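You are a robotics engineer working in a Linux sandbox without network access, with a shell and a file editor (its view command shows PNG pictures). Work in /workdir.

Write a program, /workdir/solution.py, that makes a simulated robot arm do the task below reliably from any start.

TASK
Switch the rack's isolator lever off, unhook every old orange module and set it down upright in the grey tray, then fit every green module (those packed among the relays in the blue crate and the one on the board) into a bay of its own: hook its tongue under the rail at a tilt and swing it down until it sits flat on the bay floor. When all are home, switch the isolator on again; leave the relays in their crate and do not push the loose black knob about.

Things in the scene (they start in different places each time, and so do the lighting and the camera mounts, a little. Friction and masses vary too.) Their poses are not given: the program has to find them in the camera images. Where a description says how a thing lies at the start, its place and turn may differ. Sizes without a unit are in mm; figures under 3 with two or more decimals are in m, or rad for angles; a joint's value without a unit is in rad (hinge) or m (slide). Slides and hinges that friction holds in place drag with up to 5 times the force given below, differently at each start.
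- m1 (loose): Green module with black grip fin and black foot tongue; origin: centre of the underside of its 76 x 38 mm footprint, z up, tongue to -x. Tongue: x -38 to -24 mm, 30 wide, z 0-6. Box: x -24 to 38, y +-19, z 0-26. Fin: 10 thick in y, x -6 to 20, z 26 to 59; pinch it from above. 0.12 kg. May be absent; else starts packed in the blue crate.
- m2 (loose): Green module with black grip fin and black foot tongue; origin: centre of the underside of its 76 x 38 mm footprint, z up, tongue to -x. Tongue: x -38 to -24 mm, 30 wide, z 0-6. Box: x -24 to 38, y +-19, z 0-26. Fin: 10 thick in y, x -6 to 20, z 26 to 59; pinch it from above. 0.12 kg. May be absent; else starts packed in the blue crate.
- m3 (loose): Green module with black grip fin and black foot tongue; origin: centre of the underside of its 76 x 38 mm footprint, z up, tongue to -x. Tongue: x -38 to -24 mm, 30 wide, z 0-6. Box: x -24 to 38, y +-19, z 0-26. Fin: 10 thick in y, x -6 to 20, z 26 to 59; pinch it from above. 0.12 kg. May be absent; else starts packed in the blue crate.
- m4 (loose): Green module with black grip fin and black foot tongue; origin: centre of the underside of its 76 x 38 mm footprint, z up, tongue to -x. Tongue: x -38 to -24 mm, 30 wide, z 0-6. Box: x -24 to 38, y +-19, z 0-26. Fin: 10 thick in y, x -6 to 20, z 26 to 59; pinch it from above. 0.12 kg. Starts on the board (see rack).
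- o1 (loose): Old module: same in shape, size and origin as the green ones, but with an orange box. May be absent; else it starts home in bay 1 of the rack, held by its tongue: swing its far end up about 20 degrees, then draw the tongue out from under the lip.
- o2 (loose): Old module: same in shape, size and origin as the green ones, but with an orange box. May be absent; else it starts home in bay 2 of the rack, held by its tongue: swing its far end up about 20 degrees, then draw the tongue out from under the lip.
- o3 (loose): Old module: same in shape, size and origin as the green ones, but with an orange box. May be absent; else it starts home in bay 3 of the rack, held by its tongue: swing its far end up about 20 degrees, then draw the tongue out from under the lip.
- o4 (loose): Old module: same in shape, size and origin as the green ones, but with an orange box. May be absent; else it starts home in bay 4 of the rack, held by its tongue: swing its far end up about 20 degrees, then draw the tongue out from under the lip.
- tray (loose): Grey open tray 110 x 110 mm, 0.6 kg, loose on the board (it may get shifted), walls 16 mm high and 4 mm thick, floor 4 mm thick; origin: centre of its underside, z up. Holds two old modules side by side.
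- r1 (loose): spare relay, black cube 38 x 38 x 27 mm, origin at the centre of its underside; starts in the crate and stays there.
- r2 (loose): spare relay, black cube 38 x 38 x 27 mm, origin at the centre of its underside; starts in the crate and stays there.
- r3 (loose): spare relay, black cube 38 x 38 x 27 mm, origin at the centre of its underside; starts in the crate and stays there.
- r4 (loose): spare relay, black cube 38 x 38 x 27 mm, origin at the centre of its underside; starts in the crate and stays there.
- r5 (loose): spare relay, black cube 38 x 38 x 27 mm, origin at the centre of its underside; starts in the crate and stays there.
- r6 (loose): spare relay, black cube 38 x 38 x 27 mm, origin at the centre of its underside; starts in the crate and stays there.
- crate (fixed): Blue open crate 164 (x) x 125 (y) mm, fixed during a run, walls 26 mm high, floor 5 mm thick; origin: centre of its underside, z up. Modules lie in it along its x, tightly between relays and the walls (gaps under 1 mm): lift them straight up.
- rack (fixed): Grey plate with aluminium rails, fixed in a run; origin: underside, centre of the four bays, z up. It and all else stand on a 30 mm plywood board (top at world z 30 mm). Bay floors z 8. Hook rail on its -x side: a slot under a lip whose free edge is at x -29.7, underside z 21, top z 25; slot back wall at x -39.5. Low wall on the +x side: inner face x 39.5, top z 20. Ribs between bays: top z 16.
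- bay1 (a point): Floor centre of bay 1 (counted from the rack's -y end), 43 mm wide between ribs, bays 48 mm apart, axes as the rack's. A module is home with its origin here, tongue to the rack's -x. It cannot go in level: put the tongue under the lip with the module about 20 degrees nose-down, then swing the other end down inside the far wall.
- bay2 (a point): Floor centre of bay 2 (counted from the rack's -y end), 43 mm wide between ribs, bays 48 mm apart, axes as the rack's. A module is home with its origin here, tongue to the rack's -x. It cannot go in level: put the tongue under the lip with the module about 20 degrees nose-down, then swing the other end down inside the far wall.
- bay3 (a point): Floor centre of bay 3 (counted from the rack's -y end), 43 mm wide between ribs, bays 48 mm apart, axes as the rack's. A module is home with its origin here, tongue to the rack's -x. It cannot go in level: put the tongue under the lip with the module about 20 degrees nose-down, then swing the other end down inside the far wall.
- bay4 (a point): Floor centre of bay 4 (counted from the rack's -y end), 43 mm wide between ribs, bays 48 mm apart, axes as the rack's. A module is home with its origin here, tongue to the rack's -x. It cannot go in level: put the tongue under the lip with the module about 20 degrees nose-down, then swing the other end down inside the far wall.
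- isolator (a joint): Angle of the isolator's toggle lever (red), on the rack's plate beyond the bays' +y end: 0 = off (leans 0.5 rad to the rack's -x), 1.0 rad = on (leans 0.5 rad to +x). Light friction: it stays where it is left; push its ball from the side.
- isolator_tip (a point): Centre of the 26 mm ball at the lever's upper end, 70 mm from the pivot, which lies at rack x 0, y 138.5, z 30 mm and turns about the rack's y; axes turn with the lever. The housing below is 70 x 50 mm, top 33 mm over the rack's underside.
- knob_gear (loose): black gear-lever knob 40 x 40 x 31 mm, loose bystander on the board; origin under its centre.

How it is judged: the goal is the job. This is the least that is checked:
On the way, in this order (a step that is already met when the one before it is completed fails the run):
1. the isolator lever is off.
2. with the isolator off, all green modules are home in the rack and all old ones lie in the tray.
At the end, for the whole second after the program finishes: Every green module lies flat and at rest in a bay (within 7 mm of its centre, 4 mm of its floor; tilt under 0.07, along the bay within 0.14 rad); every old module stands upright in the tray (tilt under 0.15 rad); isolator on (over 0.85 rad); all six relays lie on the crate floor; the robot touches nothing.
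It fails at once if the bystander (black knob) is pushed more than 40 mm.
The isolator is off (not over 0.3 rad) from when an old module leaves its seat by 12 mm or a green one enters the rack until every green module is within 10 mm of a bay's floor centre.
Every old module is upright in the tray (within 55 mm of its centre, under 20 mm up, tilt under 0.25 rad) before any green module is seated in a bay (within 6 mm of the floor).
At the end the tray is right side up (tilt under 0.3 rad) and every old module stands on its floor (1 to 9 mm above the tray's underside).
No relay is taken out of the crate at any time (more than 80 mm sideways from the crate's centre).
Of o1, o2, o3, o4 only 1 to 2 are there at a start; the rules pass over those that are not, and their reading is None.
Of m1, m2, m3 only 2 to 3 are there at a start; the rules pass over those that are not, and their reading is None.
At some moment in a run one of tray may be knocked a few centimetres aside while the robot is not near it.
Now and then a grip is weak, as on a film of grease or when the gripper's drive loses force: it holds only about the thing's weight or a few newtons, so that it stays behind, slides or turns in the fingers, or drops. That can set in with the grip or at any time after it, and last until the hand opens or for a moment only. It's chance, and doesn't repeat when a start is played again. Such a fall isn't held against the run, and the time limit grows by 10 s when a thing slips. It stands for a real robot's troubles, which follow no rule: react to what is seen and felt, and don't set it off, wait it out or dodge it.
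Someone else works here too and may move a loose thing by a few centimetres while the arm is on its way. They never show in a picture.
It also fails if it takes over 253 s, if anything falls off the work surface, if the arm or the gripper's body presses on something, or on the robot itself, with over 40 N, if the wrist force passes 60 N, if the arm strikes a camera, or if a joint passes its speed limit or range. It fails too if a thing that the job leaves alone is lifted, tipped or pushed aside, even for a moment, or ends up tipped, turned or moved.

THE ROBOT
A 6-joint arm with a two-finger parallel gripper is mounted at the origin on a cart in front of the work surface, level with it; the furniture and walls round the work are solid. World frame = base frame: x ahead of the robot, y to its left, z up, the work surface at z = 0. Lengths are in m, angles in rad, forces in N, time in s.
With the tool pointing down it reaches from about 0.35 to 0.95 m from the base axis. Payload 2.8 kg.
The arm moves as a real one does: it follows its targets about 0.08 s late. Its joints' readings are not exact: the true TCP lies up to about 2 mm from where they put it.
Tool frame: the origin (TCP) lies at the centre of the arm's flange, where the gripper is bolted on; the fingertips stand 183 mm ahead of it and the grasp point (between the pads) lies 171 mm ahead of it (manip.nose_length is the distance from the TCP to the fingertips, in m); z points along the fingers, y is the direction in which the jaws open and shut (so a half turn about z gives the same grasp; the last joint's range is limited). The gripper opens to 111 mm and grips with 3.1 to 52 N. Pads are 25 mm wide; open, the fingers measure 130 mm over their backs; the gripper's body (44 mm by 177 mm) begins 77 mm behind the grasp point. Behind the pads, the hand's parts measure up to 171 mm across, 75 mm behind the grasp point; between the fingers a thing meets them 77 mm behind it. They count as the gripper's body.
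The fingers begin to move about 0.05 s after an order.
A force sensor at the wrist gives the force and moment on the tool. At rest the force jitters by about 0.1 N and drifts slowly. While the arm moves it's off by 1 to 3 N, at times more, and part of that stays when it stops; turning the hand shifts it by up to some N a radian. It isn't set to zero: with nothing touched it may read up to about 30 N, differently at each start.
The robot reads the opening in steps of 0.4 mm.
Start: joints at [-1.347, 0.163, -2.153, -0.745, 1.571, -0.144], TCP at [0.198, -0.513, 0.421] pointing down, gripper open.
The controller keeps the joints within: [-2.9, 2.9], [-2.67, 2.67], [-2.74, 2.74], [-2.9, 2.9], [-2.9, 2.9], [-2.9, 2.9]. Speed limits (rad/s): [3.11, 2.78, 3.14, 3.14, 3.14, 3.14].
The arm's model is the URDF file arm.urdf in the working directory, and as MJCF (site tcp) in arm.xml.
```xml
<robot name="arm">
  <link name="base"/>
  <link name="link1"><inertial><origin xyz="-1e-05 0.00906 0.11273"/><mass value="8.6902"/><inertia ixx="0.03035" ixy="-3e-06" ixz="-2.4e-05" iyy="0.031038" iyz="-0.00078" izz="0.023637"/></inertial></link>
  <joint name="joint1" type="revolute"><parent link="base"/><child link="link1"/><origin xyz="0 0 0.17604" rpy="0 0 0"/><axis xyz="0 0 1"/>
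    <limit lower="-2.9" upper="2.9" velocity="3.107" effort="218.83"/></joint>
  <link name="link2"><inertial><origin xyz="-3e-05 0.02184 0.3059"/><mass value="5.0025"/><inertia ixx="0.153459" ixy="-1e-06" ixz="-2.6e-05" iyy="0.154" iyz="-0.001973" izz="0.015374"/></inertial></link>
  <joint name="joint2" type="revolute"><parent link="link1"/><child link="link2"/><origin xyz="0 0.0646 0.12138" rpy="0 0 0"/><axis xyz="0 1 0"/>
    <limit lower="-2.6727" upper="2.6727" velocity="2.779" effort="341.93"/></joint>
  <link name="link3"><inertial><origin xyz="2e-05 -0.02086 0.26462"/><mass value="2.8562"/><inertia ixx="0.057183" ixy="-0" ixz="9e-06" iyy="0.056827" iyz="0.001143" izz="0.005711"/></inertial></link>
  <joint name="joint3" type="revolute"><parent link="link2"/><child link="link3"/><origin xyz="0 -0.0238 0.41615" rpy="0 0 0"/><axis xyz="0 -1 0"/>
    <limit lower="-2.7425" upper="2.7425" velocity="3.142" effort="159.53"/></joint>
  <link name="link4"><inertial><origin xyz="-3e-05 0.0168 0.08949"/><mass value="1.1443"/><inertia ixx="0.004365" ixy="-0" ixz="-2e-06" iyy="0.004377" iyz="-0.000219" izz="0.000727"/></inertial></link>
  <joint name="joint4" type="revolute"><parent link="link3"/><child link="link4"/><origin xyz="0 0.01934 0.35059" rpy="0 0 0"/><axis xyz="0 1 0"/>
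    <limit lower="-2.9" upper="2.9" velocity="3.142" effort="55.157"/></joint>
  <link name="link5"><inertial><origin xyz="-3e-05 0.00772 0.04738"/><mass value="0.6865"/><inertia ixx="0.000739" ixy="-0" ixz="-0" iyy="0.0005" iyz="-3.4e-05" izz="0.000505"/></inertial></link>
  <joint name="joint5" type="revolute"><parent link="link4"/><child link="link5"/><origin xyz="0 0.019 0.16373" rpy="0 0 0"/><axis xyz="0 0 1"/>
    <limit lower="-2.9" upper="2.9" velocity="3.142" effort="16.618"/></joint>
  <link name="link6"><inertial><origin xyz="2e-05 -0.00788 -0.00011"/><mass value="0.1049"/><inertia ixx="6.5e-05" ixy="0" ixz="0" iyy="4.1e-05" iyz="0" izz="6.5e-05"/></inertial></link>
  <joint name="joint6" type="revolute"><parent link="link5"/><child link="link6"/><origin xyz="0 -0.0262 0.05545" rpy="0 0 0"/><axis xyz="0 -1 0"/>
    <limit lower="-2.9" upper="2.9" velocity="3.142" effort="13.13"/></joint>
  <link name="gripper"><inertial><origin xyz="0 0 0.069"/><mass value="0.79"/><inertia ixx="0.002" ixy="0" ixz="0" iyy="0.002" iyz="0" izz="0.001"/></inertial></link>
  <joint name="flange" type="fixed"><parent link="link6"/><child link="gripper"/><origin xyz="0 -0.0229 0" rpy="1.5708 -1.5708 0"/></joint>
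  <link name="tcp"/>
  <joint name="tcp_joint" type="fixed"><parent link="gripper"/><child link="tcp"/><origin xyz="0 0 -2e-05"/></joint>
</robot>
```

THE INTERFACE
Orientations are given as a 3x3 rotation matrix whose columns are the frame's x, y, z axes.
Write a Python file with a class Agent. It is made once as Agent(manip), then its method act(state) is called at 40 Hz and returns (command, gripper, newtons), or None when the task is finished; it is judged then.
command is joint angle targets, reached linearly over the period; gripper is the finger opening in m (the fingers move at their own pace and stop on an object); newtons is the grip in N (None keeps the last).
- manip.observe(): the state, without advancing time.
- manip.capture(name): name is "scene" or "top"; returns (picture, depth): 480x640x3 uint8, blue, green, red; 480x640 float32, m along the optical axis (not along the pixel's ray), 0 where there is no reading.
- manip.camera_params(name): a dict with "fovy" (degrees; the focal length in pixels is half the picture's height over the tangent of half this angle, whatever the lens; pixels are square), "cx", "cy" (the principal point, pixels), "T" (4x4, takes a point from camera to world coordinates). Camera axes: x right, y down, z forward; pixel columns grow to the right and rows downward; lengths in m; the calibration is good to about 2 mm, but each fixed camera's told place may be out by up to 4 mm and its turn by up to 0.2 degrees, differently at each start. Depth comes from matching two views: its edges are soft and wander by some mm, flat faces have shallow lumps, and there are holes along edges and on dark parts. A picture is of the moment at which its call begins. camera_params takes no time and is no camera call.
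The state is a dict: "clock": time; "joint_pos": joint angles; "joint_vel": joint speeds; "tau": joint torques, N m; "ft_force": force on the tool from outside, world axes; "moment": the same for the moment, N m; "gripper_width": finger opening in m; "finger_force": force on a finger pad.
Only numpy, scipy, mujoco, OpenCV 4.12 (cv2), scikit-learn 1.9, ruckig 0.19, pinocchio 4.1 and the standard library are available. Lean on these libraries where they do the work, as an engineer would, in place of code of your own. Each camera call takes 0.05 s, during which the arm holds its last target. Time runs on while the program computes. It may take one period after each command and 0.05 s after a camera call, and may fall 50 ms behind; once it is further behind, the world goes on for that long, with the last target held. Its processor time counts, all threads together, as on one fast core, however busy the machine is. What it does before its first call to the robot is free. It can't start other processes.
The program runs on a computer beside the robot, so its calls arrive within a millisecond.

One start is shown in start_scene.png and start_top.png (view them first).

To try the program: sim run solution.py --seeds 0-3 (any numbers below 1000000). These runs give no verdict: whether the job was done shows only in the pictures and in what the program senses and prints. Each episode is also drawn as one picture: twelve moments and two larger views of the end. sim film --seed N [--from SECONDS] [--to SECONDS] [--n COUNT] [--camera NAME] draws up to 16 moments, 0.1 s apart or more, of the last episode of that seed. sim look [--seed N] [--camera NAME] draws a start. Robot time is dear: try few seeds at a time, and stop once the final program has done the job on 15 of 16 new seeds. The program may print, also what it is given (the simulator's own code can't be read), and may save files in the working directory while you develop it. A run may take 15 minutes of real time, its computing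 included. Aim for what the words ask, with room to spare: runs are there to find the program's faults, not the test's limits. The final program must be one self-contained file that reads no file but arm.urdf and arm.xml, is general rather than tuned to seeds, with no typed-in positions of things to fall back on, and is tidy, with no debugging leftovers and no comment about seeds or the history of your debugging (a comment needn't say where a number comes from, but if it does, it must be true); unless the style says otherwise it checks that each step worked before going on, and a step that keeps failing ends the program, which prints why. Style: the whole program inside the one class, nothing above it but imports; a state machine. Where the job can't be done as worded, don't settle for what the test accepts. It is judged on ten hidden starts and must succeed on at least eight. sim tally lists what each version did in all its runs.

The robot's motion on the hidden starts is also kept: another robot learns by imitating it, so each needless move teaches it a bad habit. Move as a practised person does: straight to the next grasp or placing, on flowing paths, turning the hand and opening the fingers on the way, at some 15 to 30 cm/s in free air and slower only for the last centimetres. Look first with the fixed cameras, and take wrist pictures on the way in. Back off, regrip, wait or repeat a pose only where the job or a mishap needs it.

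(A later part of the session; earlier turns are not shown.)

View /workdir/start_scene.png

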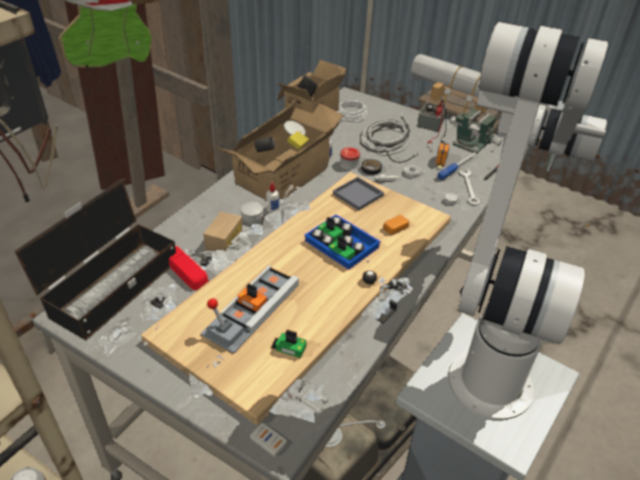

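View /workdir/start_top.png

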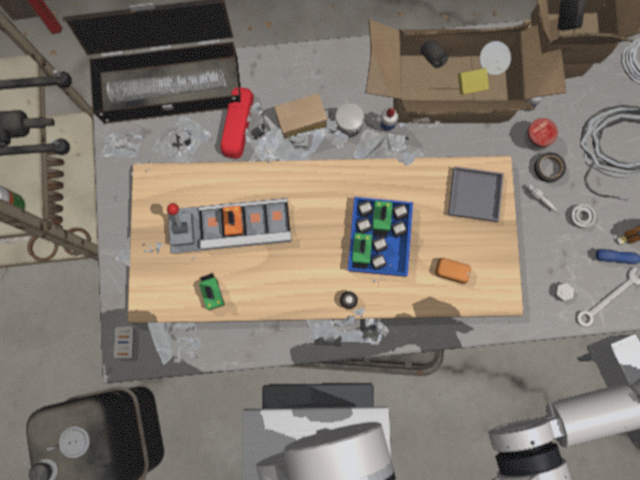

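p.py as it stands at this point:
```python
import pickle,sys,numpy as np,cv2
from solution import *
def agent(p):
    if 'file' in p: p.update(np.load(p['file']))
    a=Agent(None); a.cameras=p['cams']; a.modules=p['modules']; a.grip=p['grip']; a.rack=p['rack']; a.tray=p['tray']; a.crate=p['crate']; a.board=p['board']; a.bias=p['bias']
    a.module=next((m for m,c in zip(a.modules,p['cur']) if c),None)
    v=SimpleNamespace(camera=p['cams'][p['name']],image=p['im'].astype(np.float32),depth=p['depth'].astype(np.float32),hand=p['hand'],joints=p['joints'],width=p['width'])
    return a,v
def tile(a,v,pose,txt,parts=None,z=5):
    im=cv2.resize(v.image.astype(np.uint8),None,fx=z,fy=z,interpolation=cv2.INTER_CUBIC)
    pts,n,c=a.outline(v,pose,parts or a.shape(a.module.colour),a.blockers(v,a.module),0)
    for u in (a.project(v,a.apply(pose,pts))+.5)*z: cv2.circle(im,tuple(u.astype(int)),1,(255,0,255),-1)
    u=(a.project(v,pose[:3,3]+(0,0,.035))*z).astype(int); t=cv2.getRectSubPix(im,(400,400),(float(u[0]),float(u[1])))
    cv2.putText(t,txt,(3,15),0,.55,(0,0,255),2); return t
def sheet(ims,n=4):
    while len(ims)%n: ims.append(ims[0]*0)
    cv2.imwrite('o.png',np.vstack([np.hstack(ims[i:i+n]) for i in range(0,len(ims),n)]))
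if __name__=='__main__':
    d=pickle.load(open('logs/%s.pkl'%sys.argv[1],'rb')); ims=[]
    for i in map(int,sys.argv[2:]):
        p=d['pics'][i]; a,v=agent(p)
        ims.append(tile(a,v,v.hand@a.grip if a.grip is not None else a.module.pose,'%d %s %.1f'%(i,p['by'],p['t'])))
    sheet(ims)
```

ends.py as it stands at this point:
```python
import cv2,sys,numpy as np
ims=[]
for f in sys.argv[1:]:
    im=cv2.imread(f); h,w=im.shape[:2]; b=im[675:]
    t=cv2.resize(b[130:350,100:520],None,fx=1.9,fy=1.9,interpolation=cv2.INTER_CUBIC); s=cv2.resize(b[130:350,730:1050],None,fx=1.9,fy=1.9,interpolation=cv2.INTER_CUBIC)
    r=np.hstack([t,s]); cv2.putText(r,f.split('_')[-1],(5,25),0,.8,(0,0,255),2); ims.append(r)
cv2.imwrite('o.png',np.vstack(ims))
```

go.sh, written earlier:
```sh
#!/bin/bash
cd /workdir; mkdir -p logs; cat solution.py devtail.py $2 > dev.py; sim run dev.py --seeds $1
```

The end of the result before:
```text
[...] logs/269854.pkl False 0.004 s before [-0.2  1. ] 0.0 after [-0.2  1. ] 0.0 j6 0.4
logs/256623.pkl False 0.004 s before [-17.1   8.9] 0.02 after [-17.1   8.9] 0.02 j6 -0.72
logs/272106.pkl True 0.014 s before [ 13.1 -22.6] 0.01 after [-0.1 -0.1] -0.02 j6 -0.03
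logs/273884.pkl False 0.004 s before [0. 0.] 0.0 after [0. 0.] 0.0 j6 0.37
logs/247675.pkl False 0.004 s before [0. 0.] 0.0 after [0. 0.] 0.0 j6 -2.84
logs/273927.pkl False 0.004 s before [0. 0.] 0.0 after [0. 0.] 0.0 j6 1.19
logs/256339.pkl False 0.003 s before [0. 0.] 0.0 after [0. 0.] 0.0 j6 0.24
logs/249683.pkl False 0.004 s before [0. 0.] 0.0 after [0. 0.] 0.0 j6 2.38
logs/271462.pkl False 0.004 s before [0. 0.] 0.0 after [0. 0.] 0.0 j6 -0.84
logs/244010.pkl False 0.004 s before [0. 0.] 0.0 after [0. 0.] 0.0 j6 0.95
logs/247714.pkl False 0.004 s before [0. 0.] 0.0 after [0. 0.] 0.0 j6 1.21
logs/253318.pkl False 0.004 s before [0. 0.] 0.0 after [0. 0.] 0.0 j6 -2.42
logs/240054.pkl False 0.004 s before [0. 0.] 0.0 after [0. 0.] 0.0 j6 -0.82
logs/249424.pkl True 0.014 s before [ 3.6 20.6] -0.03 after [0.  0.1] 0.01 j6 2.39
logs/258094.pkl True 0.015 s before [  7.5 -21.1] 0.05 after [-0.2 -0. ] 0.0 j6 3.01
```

```bash
cd /workdir && python - <<'E'
from p import *
d=pickle.load(open('logs/256623.pkl','rb')); P=d['pics']; ims=[]
for i,p in enumerate(P):
    m=next((m for m,c in zip(p['modules'],p['cur']) if c),None)
    if p['by']=='grasp' and m.colour=='green' and m.pose[2,3]<.031:
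        k=p['cur'].index(True)
        for j in (1,i-1,i):
            a,v=agent(P[j]); 
            if j==1: a.modules=p['modules']; v.camera=p['cams']['scene']
            a.module=a.modules[k]; ims.append(tile(a,v,m.pose,'%d %.1f'%(j,P[j]['t'])))
        break
sheet(ims,3)
E
sim run solution.py --seeds 300-303
```

View /workdir/o.png

```text
seed 300: ran (44.52 s, 0.12 s of it while the program computed)
  peaks (forces smoothed over 0.04 s; joint_speed as a share of its limit): {'wrist_N': 17.05, 'joint_speed': 0.58}; upsets: ['m4 was moved 15 mm at 2.4 s']
seed 301: ran (44.45 s, 0.12 s of it while the program computed)
  peaks (forces smoothed over 0.04 s; joint_speed as a share of its limit): {'wrist_N': 16.37, 'joint_speed': 0.59}; upsets: ['m4 was moved 23 mm at 2.5 s']
seed 302: ran (60.78 s, 0.13 s of it while the program computed)
  peaks (forces smoothed over 0.04 s; joint_speed as a share of its limit): {'wrist_N': 27.24, 'joint_speed': 0.61}; upsets: ['m4 was moved 35 mm at 1.8 s']
seed 303: ran (57.38 s, 1.56 s of it while the program computed)
  peaks (forces smoothed over 0.04 s; joint_speed as a share of its limit): {'wrist_N': 15.89, 'joint_speed': 0.67}; upsets: ['tray knocked at 53.9 s']
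  printed:
    22.6 s, seat: the tongue did not meet the back of the slot where it should.
seed 300 drawn, picture: /workdir/pics/film_58_300.png
seed 301 drawn, picture: /workdir/pics/film_58_301.png
seed 302 drawn, picture: /workdir/pics/film_58_302.png
seed 303 drawn, picture: /workdir/pics/film_58_303.png
4 run
```

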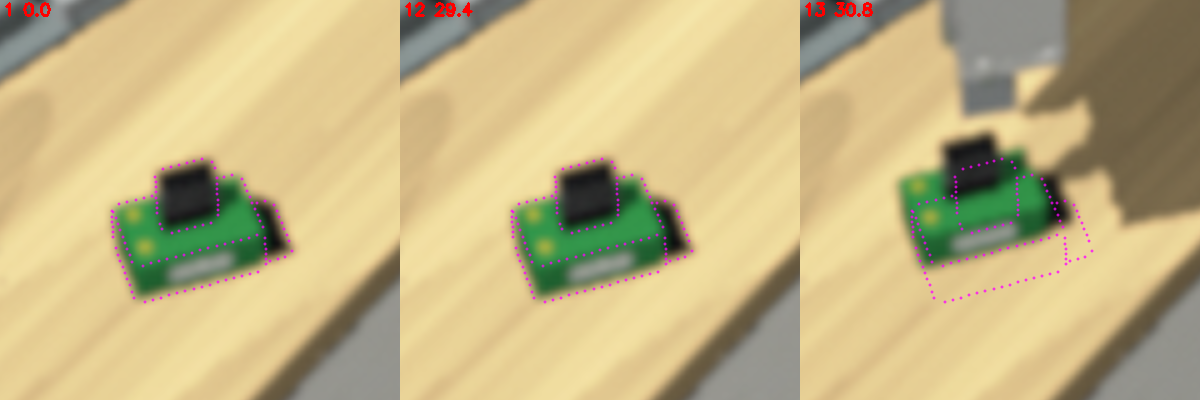

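```bash
cd /workdir && python ends.py pics/film_58_30[0-3].png; sim run solution.py --seeds 304-307
```

View /workdir/o.png

```text
seed 304: ran (45.48 s, 0.11 s of it while the program computed)
  peaks (forces smoothed over 0.04 s; joint_speed as a share of its limit): {'wrist_N': 18.22, 'joint_speed': 0.6}
seed 305: ran (47.48 s, 0.11 s of it while the program computed)
  peaks (forces smoothed over 0.04 s; joint_speed as a share of its limit): {'wrist_N': 18.3, 'joint_speed': 0.68}; upsets: ['m4 was moved 32 mm at 1.9 s', 'tray knocked at 18.4 s']
seed 306: ran (55.67 s, 1.64 s of it while the program computed)
  peaks (forces smoothed over 0.04 s; joint_speed as a share of its limit): {'wrist_N': 23.07, 'joint_speed': 0.62}; upsets: ['m4 was moved 31 mm at 2.2 s']
  printed:
    30.1 s, hook: the tongue did not meet the bay's floor where it should.
seed 307: ran (56.51 s, 0.13 s of it while the program computed)
  peaks (forces smoothed over 0.04 s; joint_speed as a share of its limit): {'wrist_N': 21.77, 'joint_speed': 0.56}
seed 304 drawn, picture: /workdir/pics/film_62_304.png
seed 305 drawn, picture: /workdir/pics/film_62_305.png
seed 306 drawn, picture: /workdir/pics/film_62_306.png
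seed 307 drawn, picture: /workdir/pics/film_62_307.png
4 run
```

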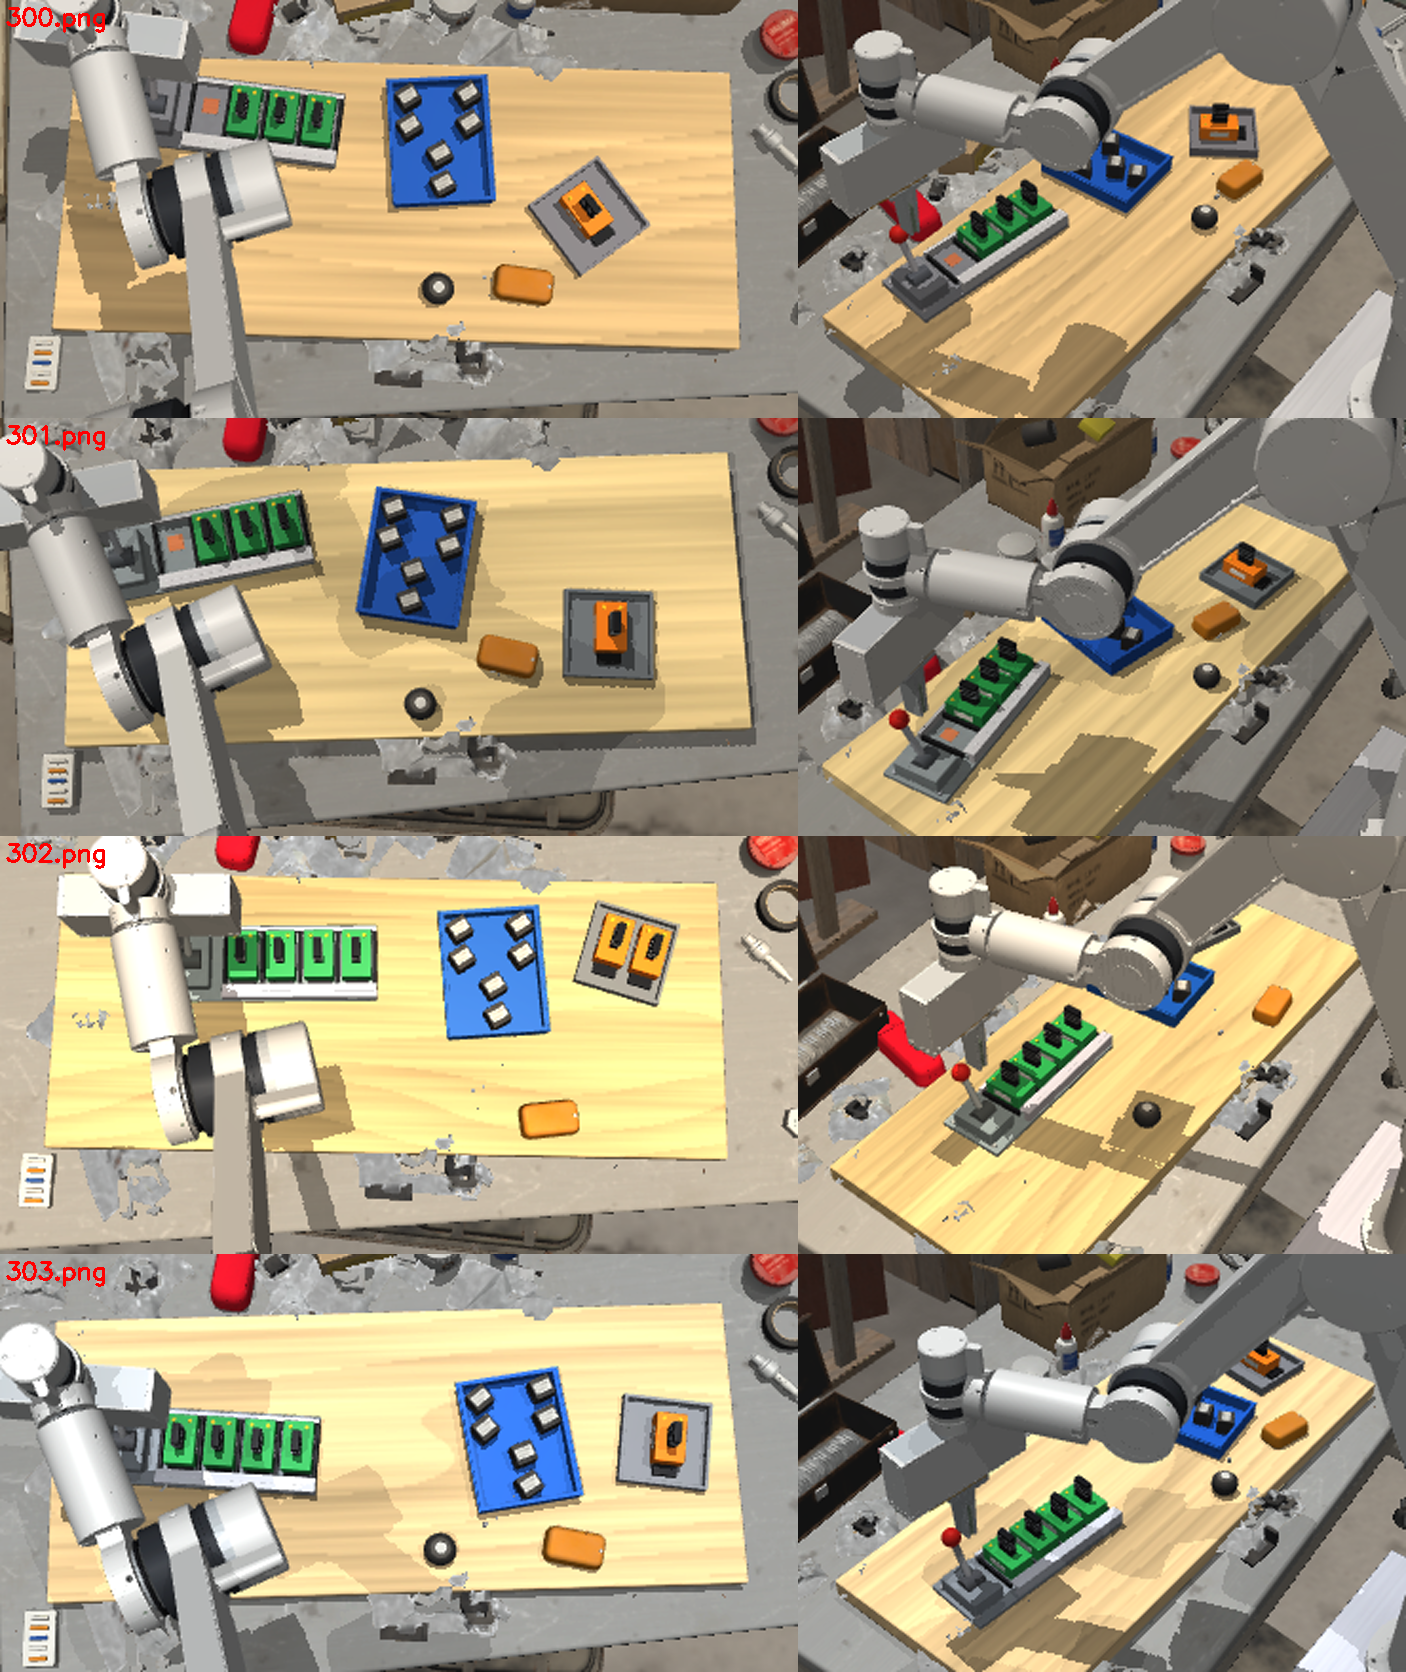

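```bash
cd /workdir && python ends.py pics/film_62_30[4-7].png; sim run solution.py --seeds 308-311
```

View /workdir/o.png

```text
seed 308: ran (61.89 s, 0.14 s of it while the program computed)
  peaks (forces smoothed over 0.04 s; joint_speed as a share of its limit): {'wrist_N': 9.73, 'joint_speed': 0.68}; upsets: ['m4 was moved 21 mm at 2.3 s', 'tray knocked at 15.7 s']
seed 309: ran (63.33 s, 0.12 s of it while the program computed)
  peaks (forces smoothed over 0.04 s; joint_speed as a share of its limit): {'wrist_N': 18.95, 'joint_speed': 0.73}; upsets: ['tray knocked at 16.4 s']
  printed:
    40.0 s, hook: the tongue did not meet the bay's floor where it should.
seed 310: ran (57.63 s, 0.12 s of it while the program computed)
  peaks (forces smoothed over 0.04 s; joint_speed as a share of its limit): {'wrist_N': 20.69, 'joint_speed': 0.63}
seed 311: stopped at 22.04 s: the force at the wrist passed 60 N (22.04 s, 0.12 s of it while the program computed)
  peaks (forces smoothed over 0.04 s; joint_speed as a share of its limit): {'wrist_N': 60.22, 'joint_speed': 0.33}
  printed:
    22.0 s, stow: the hand met something.
seed 308 drawn, picture: /workdir/pics/film_66_308.png
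seed 309 drawn, picture: /workdir/pics/film_66_309.png
seed 310 drawn, picture: /workdir/pics/film_66_310.png
seed 311 drawn, picture: /workdir/pics/film_66_311.png
4 run
```

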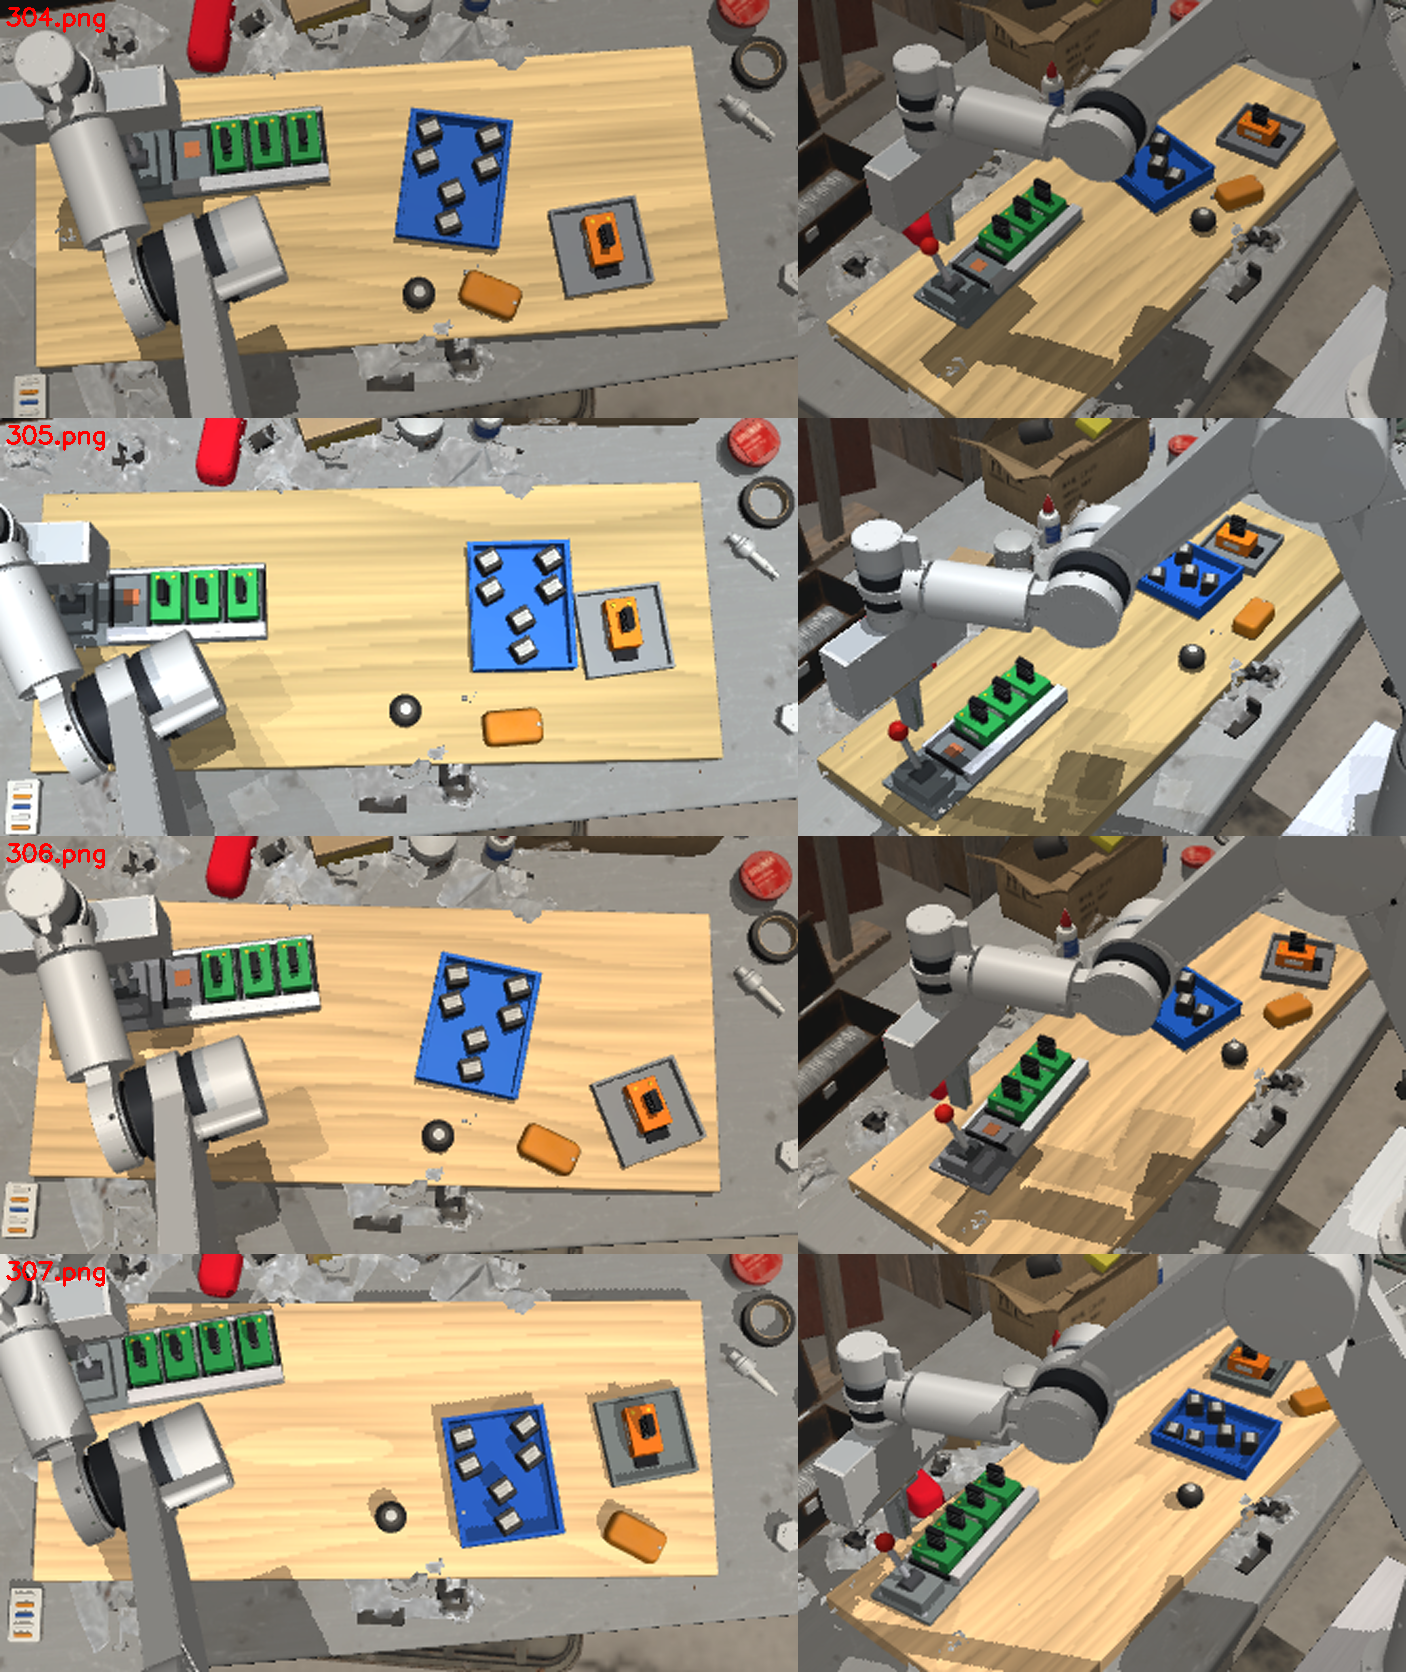

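```bash
cd /workdir && cp pics/film_66_311.png f311.png; sim film --seed 311 --from 19.5 --to 22.04 --n 16; python ends.py pics/film_66_30[89].png pics/film_66_31[01].png
```

View /workdir/o.png

```text
picture: /workdir/pics/part_8_311.png
```

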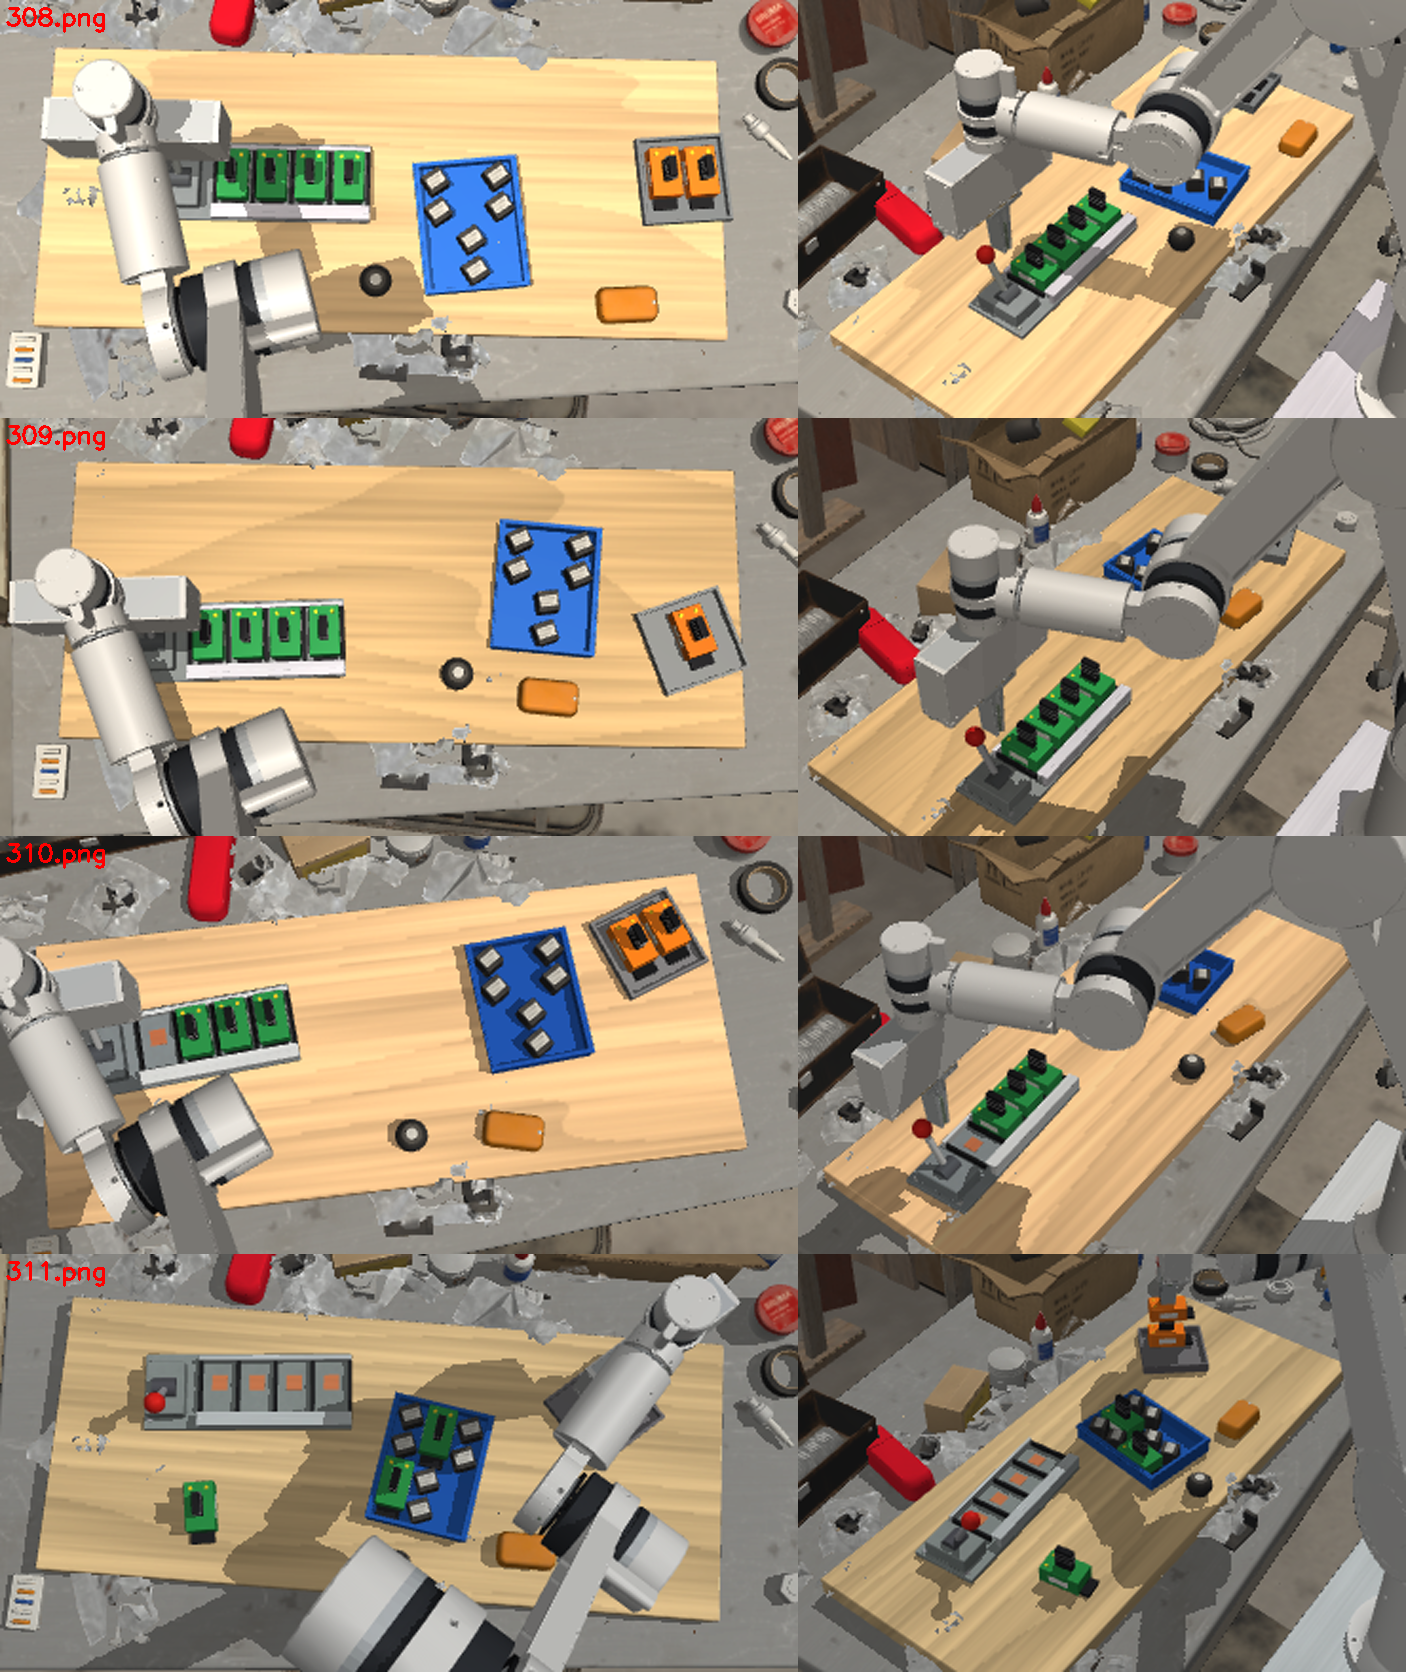

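```bash
cd /workdir && ./go.sh 311 & sleep 1; wait; cd /workdir; f=$(ls -t logs/*.txt | head -1); echo $f; awk '$1>11 && $1<24' $f | cut -c1-130; ls -la logs/*.pkl | tail -30 | wc -l
```

```text
seed 311: stopped at 22.03 s: the force at the wrist passed 60 N (22.03 s, 0.12 s of it while the program computed)
  peaks (forces smoothed over 0.04 s; joint_speed as a share of its limit): {'wrist_N': 60.12, 'joint_speed': 0.33}
  printed:
    22.0 s, stow: the hand met something.
seed 311 drawn, picture: /workdir/pics/film_67_311.png
1 run
logs/261136.txt
12.89 LOOK 5 scene stow
12.89   refine check_grip d [-0.4  0.  -0.1] [ 0.    -0.001  0.   ] share 0.797
12.89   refine check_grip d [-0.4  0.   0. ] [-0.  0. -0.] share 0.797
12.89 GRIP2 [ -7.357   0.    -43.082] -0.0
12.97   search grey [-2.7  4.   0. ] 0.82
12.97   refine fit_tray d [ 4.5 -0.4  0. ] [ 0.     0.    -0.007] share 0.655
14.44 FEEL True [ 0.  0. -1.] 
14.44 LOWER -0.006
14.92 LOOK 6 scene check
14.92   refine rests_at d [ 0.2 -0.  -0.6] [-0.     0.012  0.   ] share 1.0
14.92   refine rests_at d [0.7 0.9 0. ] [0. 0. 0.] share 1.0
14.99   search grey [ 2.7 -4.  -0. ] 0.624
14.99   refine fit_tray d [-5.9  0.5  0. ] [0.    0.    0.002] share 0.69
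16.57 LOOK 7 scene grasp
16.57   refine has_moved d [-0.4 -0.3  0. ] [ 0.     0.    -0.016] share 0.957
17.77 LOOK 8 scene grasp
17.77   refine calibrate_across d [-0.   0.5  0. ] [0. 0. 0.] share 0.964
17.77 CAL [-5.932 -0.874  0.   ] [-5.904 -1.217  0.   ]
21.19 LOOK 9 scene stow
21.19   refine check_grip d [-0.6  0.   0.2] [ 0.    -0.012  0.   ] share 0.922
21.19   refine check_grip d [-0.8  0.  -0. ] [ 0. -0. -0.] share 0.921
21.19 GRIP2 [ -7.826   0.    -43.059] 0.0
21.27   search grey [ 2.7 -4.   0. ] 0.595
21.27   refine fit_tray d [-14.3   1.6   0. ] [0.    0.    0.009] share 0.663
21.27   search orange [  8.4 -12.2  -0. ] 0.333
21.27   refine update_tray d [3.4 7.8 0. ] [0.    0.    0.045] share 1.0
21.62 LOOK 10 scene stow
21.62   refine check_grip d [-0.   0.  -0.3] [-0.    -0.005 -0.   ] share 0.867
21.62   refine check_grip d [-0. -0.  0.] [ 0. -0. -0.] share 0.853
21.62 GRIP2 [ -7.83   -0.    -43.059] 0.0
21.69   search grey [  8.1 -12.    0. ] 0.575
21.69   refine fit_tray d [-4.2  1.   0. ] [ 0.     0.    -0.013] share 0.67
16
```

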